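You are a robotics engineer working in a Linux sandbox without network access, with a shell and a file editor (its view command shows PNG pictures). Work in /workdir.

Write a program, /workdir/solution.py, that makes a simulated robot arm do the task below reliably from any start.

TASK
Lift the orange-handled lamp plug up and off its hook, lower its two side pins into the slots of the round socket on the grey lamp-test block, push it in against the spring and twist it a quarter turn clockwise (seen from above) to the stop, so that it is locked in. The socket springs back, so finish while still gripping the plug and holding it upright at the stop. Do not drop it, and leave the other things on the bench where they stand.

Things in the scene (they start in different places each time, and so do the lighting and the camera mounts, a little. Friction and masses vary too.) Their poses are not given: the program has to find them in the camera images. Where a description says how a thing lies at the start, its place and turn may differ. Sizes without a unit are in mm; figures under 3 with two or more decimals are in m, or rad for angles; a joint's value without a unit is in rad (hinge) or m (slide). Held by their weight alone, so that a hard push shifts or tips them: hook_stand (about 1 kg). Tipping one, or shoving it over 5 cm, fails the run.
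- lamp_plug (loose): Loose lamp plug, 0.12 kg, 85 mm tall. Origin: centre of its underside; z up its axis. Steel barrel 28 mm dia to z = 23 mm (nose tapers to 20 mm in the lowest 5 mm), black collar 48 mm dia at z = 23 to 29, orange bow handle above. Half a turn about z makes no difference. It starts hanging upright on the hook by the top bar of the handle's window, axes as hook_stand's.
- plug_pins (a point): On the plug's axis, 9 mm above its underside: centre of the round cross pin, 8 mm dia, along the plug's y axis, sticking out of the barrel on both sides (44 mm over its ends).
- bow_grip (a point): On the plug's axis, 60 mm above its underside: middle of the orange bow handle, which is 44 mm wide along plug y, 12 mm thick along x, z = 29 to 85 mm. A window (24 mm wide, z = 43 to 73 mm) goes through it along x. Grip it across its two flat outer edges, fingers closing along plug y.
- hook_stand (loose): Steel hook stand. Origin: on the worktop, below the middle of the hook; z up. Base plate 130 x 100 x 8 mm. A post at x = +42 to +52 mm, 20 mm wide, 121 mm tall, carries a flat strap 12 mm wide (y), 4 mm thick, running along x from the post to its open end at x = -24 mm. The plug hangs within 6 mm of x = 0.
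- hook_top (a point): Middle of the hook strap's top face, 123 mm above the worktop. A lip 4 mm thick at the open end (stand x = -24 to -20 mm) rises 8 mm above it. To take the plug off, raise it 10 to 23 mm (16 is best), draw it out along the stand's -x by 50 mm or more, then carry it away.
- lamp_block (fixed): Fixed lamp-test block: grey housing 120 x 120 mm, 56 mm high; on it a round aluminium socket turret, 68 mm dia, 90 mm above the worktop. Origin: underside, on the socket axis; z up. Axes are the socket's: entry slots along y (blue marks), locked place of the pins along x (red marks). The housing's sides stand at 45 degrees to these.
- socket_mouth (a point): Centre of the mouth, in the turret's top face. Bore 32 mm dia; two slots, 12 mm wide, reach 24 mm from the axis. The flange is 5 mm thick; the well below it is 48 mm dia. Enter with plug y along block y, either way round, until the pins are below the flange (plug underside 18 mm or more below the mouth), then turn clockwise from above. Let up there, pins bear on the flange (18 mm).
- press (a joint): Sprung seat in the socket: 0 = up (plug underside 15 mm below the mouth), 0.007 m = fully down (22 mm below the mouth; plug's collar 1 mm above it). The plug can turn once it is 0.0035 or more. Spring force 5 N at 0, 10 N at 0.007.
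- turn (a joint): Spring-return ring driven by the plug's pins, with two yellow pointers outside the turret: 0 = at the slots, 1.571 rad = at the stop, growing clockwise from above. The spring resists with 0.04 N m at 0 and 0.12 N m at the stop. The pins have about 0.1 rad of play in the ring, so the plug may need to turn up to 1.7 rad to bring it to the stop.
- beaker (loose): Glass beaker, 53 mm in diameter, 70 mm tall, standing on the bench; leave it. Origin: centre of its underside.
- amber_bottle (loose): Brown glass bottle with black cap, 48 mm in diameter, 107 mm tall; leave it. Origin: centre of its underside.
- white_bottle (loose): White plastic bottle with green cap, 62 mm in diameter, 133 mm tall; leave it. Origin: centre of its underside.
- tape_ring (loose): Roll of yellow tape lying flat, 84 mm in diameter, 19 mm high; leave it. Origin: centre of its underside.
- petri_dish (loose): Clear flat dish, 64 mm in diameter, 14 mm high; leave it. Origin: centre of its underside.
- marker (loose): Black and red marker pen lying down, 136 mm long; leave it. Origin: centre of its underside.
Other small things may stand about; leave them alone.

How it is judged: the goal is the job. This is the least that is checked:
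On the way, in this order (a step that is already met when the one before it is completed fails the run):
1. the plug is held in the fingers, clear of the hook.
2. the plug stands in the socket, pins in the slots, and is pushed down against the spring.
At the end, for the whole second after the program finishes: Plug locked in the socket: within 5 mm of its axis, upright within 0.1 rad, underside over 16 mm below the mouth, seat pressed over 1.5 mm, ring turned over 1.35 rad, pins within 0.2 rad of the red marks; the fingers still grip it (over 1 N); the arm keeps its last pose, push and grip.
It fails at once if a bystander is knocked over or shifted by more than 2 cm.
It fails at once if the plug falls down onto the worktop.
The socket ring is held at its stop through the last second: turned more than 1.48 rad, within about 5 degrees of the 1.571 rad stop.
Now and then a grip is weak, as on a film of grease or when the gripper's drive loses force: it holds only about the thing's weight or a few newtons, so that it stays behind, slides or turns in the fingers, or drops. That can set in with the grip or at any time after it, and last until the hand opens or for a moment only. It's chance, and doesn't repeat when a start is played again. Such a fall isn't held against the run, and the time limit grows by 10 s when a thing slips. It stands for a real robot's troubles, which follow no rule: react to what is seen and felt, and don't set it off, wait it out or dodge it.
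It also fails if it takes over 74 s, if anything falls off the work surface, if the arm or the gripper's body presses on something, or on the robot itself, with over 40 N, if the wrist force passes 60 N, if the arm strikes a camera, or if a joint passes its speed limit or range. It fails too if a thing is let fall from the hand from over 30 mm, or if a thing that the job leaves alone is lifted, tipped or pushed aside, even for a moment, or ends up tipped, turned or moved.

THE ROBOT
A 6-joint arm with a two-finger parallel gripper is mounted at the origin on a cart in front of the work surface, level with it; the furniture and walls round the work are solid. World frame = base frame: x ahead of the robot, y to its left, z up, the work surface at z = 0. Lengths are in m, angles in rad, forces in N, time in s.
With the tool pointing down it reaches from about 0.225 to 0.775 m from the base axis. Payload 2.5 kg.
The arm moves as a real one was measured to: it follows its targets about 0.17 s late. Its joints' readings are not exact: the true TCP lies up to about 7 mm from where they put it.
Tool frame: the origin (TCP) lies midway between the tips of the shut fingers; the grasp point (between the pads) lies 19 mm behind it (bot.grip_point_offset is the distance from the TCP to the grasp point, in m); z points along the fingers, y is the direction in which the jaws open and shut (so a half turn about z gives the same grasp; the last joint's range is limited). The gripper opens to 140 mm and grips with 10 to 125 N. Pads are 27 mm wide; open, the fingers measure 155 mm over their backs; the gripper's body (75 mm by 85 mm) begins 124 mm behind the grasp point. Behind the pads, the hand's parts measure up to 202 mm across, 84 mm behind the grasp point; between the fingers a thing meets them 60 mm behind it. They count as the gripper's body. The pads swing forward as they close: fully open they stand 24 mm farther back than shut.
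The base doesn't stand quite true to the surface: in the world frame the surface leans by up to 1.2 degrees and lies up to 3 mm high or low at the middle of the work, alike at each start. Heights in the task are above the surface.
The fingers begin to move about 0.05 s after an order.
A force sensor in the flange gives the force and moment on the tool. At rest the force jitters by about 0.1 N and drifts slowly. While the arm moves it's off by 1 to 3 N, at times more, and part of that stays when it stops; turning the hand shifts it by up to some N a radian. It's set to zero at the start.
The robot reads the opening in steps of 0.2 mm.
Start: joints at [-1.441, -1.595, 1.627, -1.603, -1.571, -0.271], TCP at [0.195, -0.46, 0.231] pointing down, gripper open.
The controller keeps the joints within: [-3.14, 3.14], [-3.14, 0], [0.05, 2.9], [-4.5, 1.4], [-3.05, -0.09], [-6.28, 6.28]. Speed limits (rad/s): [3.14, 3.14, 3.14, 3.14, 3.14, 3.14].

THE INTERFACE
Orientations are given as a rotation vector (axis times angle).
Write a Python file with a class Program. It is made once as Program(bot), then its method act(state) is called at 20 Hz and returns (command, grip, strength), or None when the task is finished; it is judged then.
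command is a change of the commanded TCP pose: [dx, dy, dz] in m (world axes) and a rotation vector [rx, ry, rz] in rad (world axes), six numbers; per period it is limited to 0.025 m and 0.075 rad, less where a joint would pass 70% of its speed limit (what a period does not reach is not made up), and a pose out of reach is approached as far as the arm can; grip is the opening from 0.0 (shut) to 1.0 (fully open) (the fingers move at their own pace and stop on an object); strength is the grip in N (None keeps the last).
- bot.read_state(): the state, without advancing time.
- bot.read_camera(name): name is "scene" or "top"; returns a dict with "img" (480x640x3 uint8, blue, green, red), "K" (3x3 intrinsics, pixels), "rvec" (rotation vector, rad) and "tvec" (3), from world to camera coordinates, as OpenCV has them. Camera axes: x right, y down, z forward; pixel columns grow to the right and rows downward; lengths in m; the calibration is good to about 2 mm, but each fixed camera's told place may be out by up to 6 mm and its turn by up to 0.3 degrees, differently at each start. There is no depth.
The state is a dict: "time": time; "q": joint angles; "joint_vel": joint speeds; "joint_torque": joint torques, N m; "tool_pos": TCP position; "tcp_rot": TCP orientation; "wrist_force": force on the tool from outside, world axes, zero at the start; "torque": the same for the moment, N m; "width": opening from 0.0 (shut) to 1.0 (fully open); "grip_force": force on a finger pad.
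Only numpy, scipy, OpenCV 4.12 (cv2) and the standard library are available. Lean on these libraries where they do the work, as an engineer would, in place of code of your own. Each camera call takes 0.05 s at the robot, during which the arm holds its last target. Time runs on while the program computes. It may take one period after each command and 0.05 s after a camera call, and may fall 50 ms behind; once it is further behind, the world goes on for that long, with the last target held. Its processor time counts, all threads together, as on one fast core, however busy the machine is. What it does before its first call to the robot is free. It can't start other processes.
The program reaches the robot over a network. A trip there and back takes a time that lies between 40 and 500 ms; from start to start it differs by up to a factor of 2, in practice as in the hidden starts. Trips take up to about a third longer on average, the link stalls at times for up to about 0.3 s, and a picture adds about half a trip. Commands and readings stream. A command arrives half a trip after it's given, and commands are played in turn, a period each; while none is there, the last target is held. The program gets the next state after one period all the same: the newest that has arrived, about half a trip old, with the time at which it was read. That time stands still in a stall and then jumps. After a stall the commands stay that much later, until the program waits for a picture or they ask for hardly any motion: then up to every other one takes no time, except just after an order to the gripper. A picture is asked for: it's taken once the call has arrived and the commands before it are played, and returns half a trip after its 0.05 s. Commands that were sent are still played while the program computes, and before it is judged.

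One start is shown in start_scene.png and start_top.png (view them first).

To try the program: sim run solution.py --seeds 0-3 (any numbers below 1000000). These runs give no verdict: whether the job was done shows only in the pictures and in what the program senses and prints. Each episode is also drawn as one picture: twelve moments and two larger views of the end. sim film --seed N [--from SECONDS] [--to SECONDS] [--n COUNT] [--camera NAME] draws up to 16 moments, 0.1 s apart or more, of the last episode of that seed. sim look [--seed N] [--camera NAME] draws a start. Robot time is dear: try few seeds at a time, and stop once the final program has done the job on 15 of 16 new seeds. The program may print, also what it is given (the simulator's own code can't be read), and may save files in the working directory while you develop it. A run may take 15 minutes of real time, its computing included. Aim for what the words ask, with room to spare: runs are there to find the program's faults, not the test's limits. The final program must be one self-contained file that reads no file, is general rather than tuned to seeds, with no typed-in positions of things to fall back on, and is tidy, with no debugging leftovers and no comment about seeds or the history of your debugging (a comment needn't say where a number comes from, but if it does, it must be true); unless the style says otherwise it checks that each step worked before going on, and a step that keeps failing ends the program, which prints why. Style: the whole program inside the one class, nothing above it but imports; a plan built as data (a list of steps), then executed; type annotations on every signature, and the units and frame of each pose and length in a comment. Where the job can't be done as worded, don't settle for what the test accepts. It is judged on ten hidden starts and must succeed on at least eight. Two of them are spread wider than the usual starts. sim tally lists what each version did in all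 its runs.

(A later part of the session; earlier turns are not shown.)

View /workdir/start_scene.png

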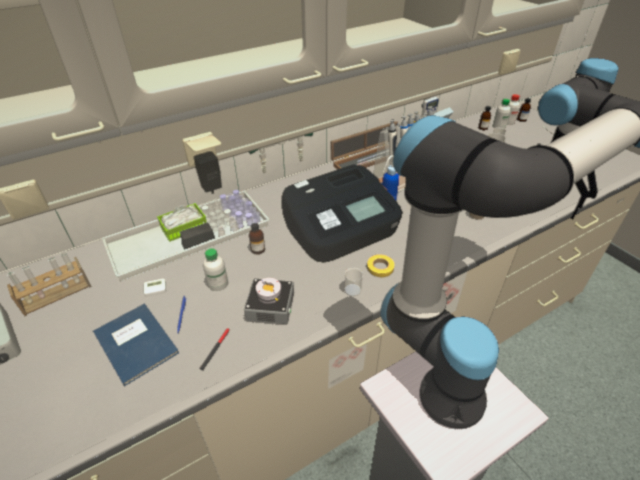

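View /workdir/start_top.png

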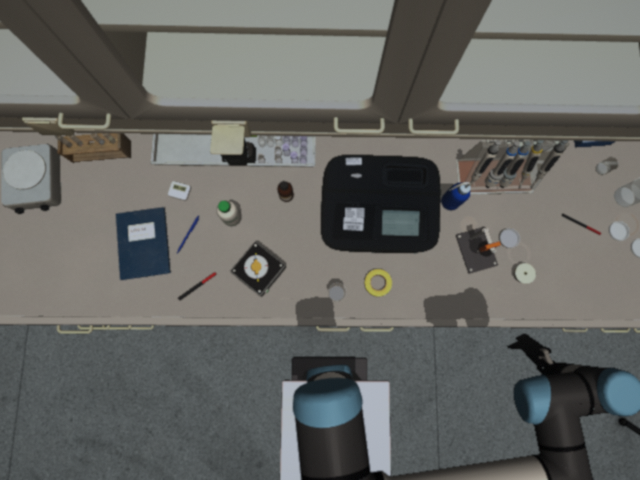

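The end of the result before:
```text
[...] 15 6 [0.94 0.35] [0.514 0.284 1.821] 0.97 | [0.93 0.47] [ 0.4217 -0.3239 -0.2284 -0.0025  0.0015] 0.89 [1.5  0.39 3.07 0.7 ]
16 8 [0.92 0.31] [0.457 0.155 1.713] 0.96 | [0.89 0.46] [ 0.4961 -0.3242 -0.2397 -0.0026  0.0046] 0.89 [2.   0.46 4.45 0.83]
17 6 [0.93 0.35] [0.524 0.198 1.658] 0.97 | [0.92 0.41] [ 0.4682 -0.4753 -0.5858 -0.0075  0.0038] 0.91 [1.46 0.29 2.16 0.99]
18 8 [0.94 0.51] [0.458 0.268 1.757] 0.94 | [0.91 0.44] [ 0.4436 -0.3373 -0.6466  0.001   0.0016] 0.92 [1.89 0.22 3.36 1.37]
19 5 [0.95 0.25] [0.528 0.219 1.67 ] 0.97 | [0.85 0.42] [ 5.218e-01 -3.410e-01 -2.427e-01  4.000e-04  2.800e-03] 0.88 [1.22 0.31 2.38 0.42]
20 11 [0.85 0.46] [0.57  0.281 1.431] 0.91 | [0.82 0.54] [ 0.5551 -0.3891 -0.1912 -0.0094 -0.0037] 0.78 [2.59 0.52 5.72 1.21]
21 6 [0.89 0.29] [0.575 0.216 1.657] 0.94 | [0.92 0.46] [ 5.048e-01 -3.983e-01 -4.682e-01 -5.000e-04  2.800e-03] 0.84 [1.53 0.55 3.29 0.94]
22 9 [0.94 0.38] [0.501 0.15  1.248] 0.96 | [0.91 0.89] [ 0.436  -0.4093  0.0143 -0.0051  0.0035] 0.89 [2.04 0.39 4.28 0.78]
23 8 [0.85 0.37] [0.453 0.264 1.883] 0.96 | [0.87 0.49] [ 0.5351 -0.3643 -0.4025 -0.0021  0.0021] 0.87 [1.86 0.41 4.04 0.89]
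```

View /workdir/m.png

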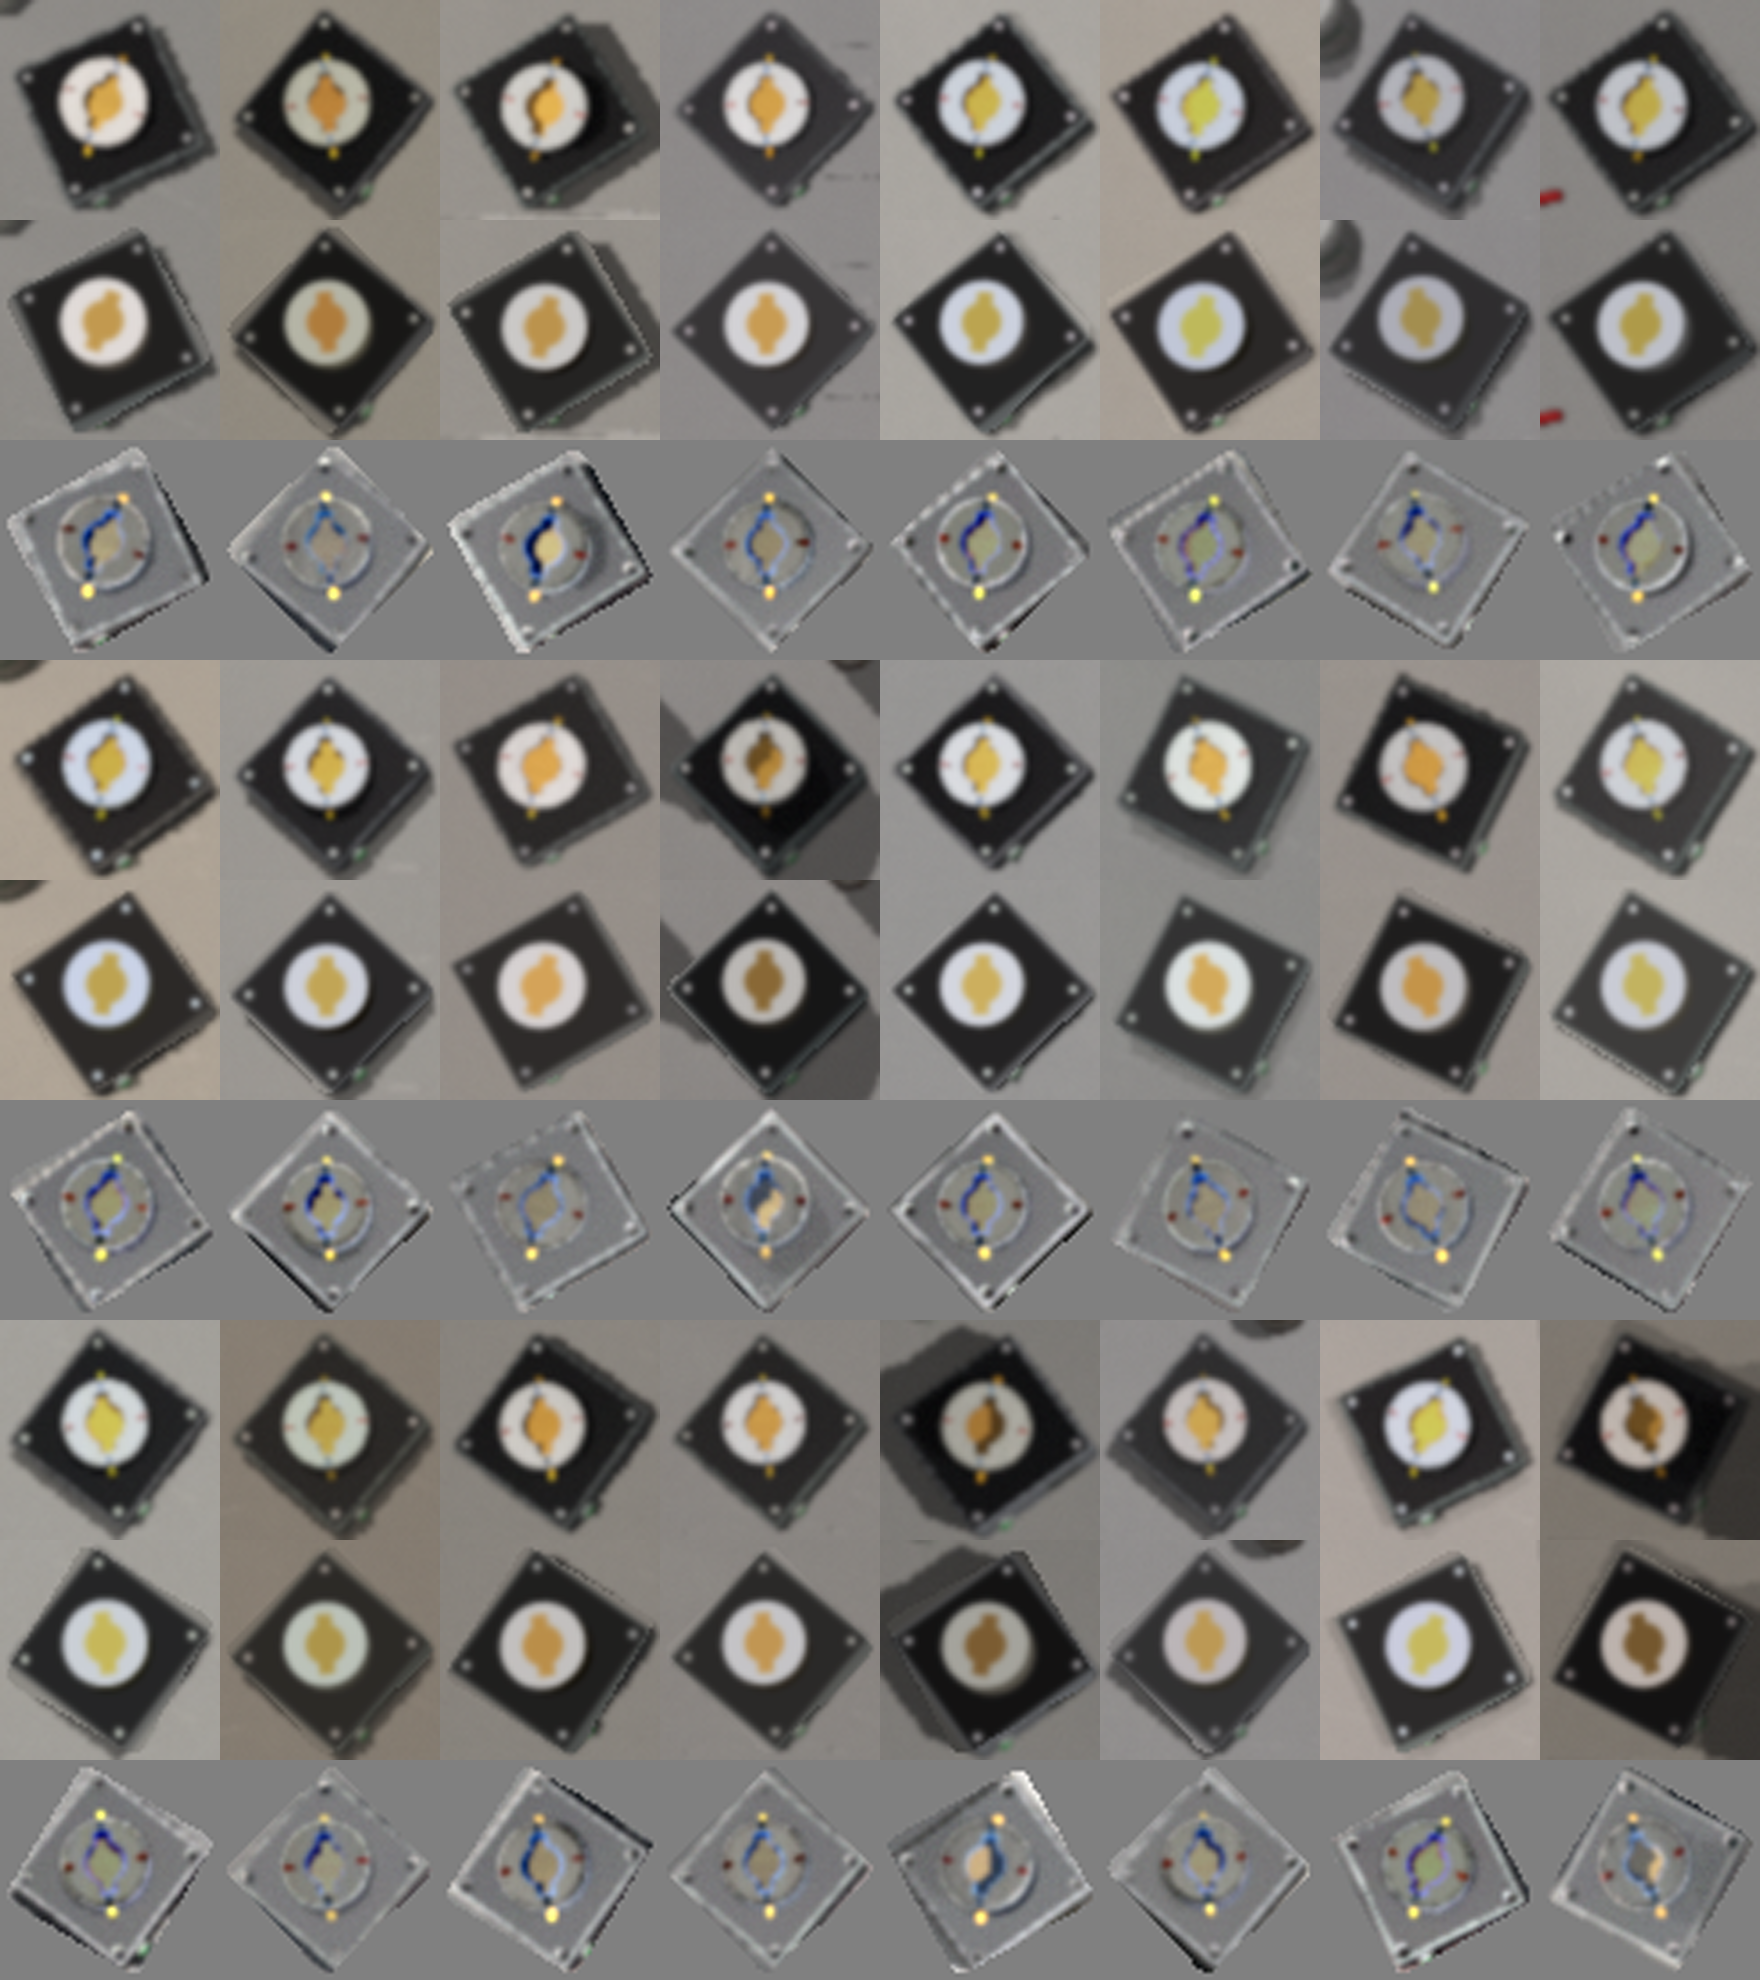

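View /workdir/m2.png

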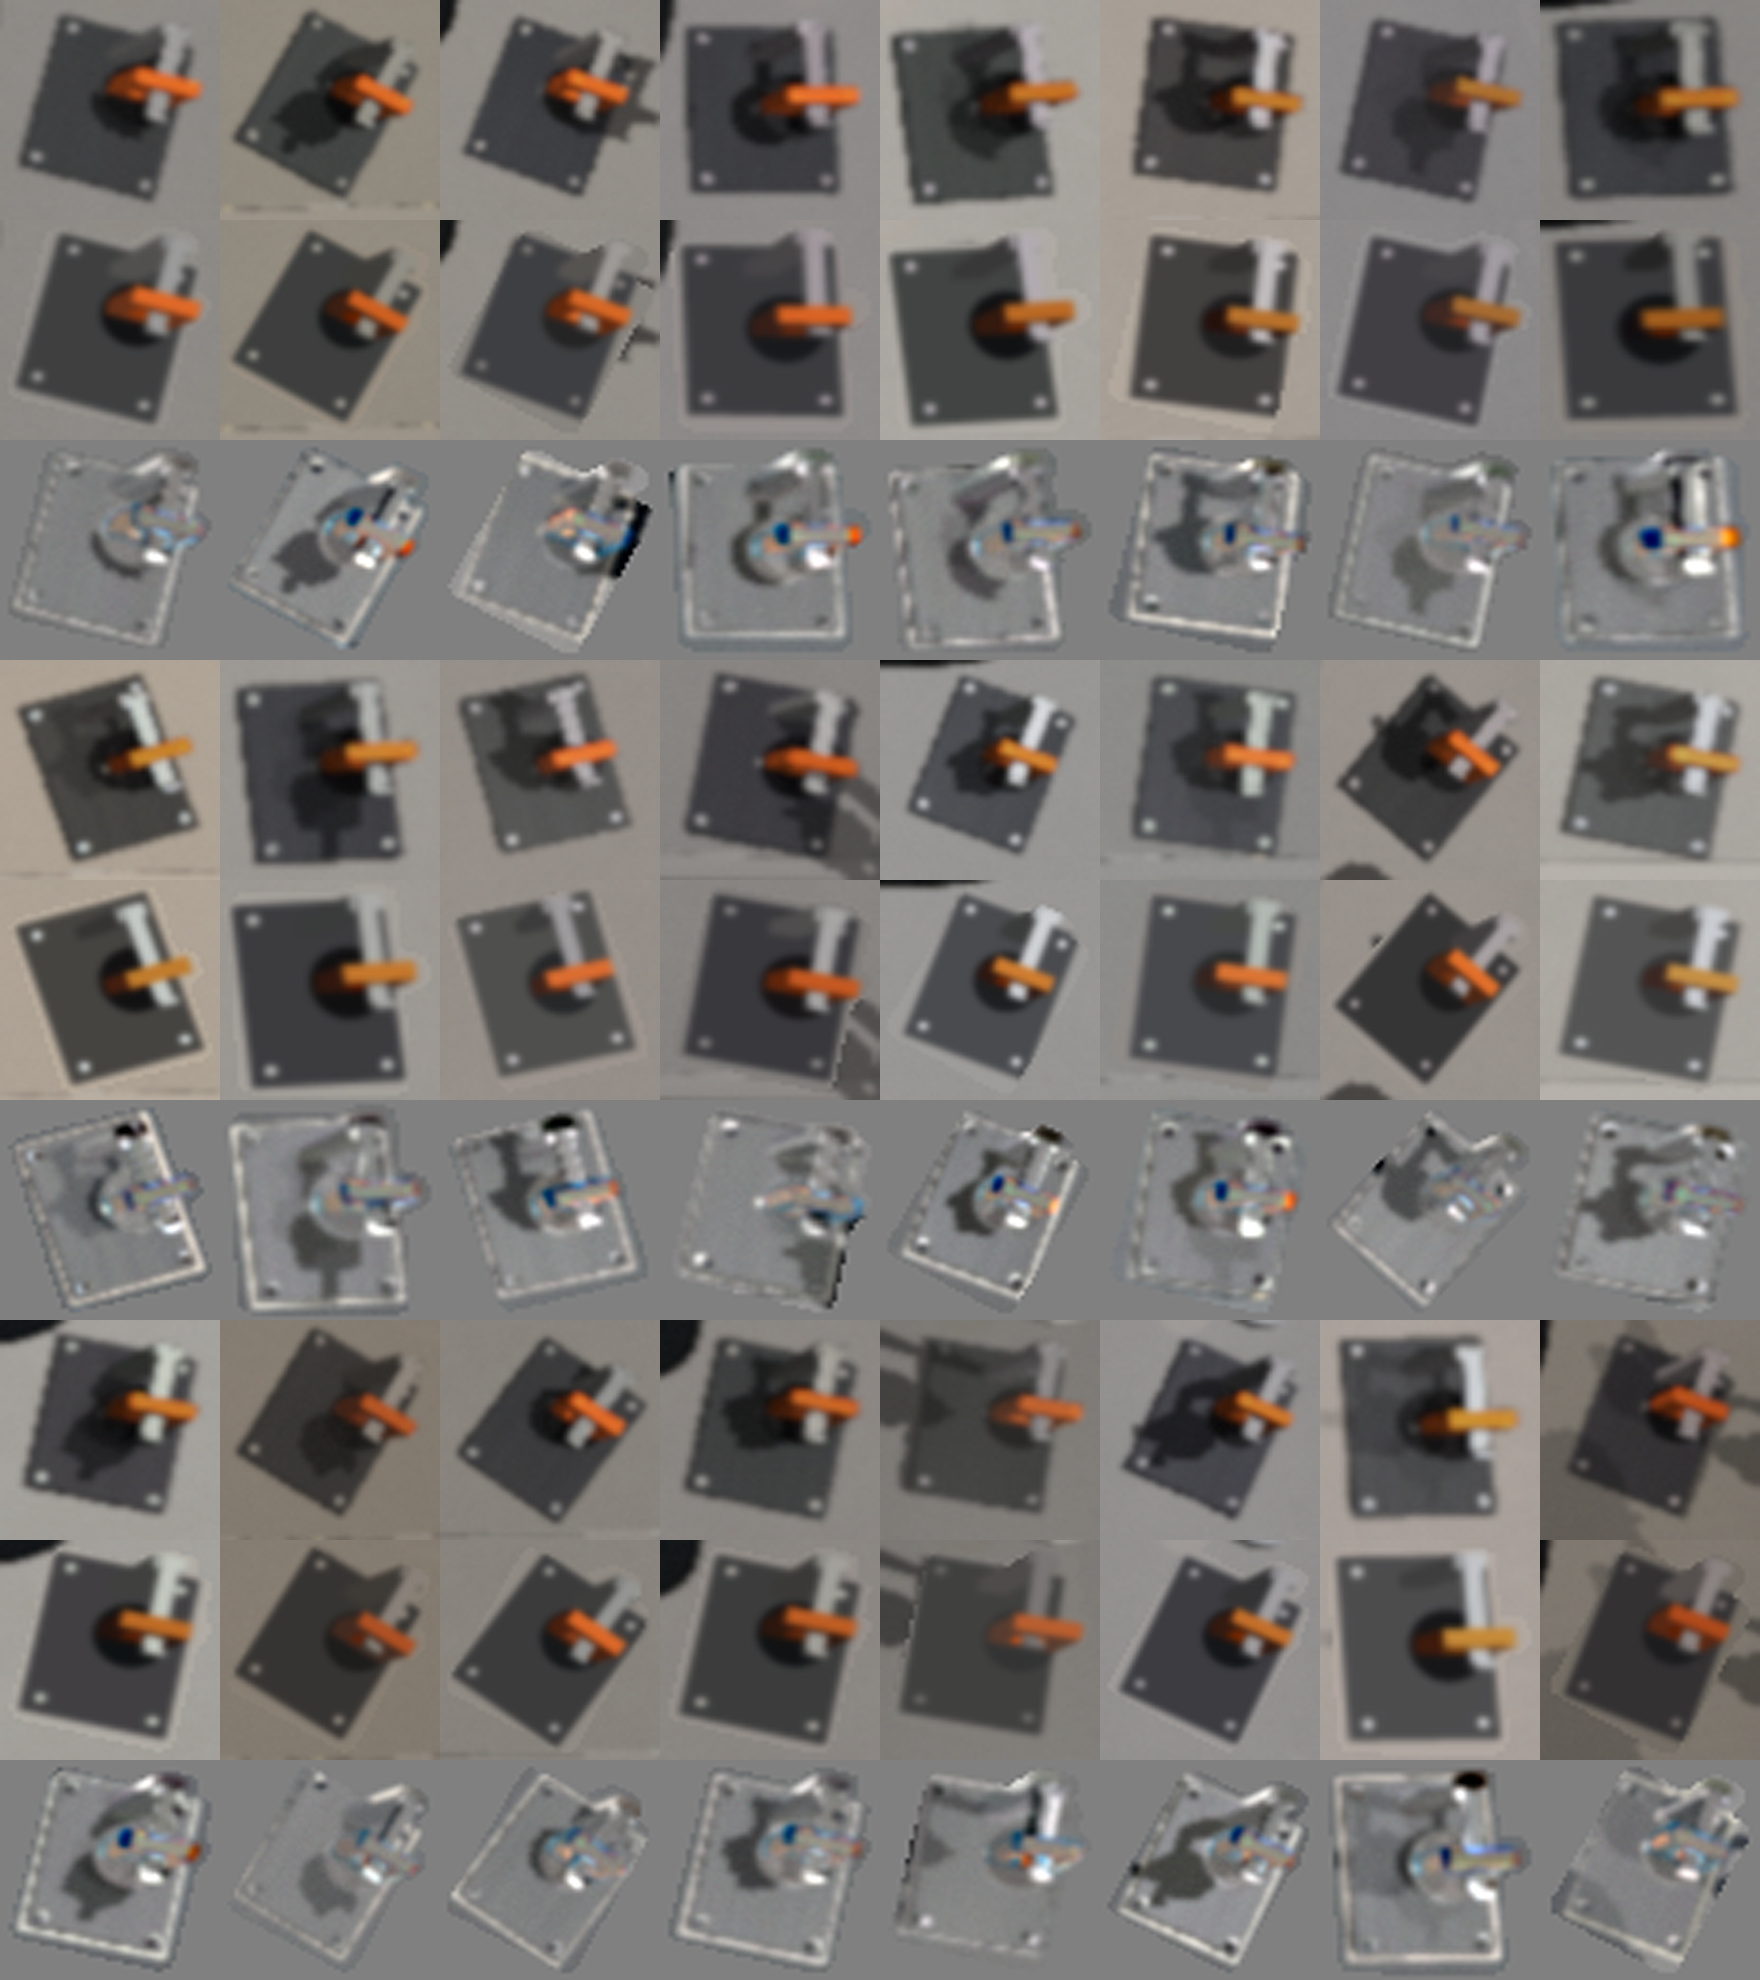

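```bash
cd /workdir; cat > dev/vis2.py <<'E'
import sys; sys.path.insert(0,'dev')
from vis import *
import pickle
v=V(); P,B,C=v.prism,v.box,v.ring; D=[]
for i,x0 in enumerate([[.523,-.403,-.3],[.411,-.407,-.52]]):
    d=pickle.load(open(f'data/grab_{i}.pkl','rb')); view=d['top'][0]
    def m(x):
        a=[x[0],x[1],0]; b=[x[0]+x[3],x[1]+x[4],.05]; o,oy,L,W,sx,sy=x[5:]
        st=[P('plate','plate',B(o-L,o+L,oy-W,oy+W),(0,8)),*[P('screw','screw',C(3.5,8,p,q),(8,10)) for p,q in B(o-sx,o+sx,oy-sy,oy+sy)],v.stand[-1]]
        return v.place(st,a,x[2])+v.place(v.body,b,x[2])+v.place(v.strap,a,x[2])+v.place(v.bar,b,x[2])
    x=np.r_[x0,0,0,6,0,65,50,55,40]
    for k in range(2): x,q=v.fit(view,m,x,[.001,.001,.02,.001,.001,1,1,1,1,1,1])
    print(x.round(4),q); D.append(v.dbg())
    b=v.search(view,v.mblock,.09,np.arange(0,np.pi,np.pi/12))[0][1]
    xb,qb=v.fit(view,v.mblock,np.array(b),[.001,.001,.02],v.mblock(b)[1:]); print(xb,qb)
    view=d['scene'][0]; sc,sh=v.match(view,v.mblock(xb),10); p=v.back(view,v.project(view,np.array([[*xb[:2],.09]]))[0]+sh,.09); b=np.r_[p[:2],xb[2]]
    for reg in (0,1,6):
        xs,qs=v.fit(view,v.mblock,b,[.001,.001,.02],v.mblock(b)[reg:]); print(' scene',reg,sc,xs,qs); D.append(v.dbg())
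cv2.imwrite('m.png',np.hstack(D))
E
python3 dev/vis2.py
```

View /workdir/m.png

```text
[ 5.21900e-01 -4.02100e-01 -2.95500e-01  4.40000e-03  4.00000e-04
  5.98150e+00  1.46840e+00  6.39350e+01  4.87591e+01  5.46294e+01
  3.95395e+01] 0.9747650663956912
[0.53503175 0.17331984 1.22073742] 0.9536325507529089
 scene 0 0.8746985197067261 [0.52226592 0.17177681 1.20861711] 0.8775683221248967
 scene 1 0.8746985197067261 [0.52235489 0.17224188 1.21056384] 0.9508675419287423
 scene 6 0.8746985197067261 [0.52155743 0.17269147 1.23492015] 0.9391838157979611
[ 4.10400e-01 -4.03300e-01 -5.54700e-01  3.90000e-03 -6.00000e-04
  5.38020e+00  2.24930e+00  6.37151e+01  4.84953e+01  5.39395e+01
  3.90851e+01] 0.9238457911497907
[0.48106142 0.21063912 1.66186814] 0.9500319184599689
 scene 0 0.8379385471343994 [0.48390059 0.20764722 1.67973276] 0.8797578356578859
 scene 1 0.8379385471343994 [0.4846625  0.20700194 1.66177259] 0.9390454311826335
 scene 6 0.8379385471343994 [0.48452759 0.20724304 1.64909044] 0.9300146274845126
```

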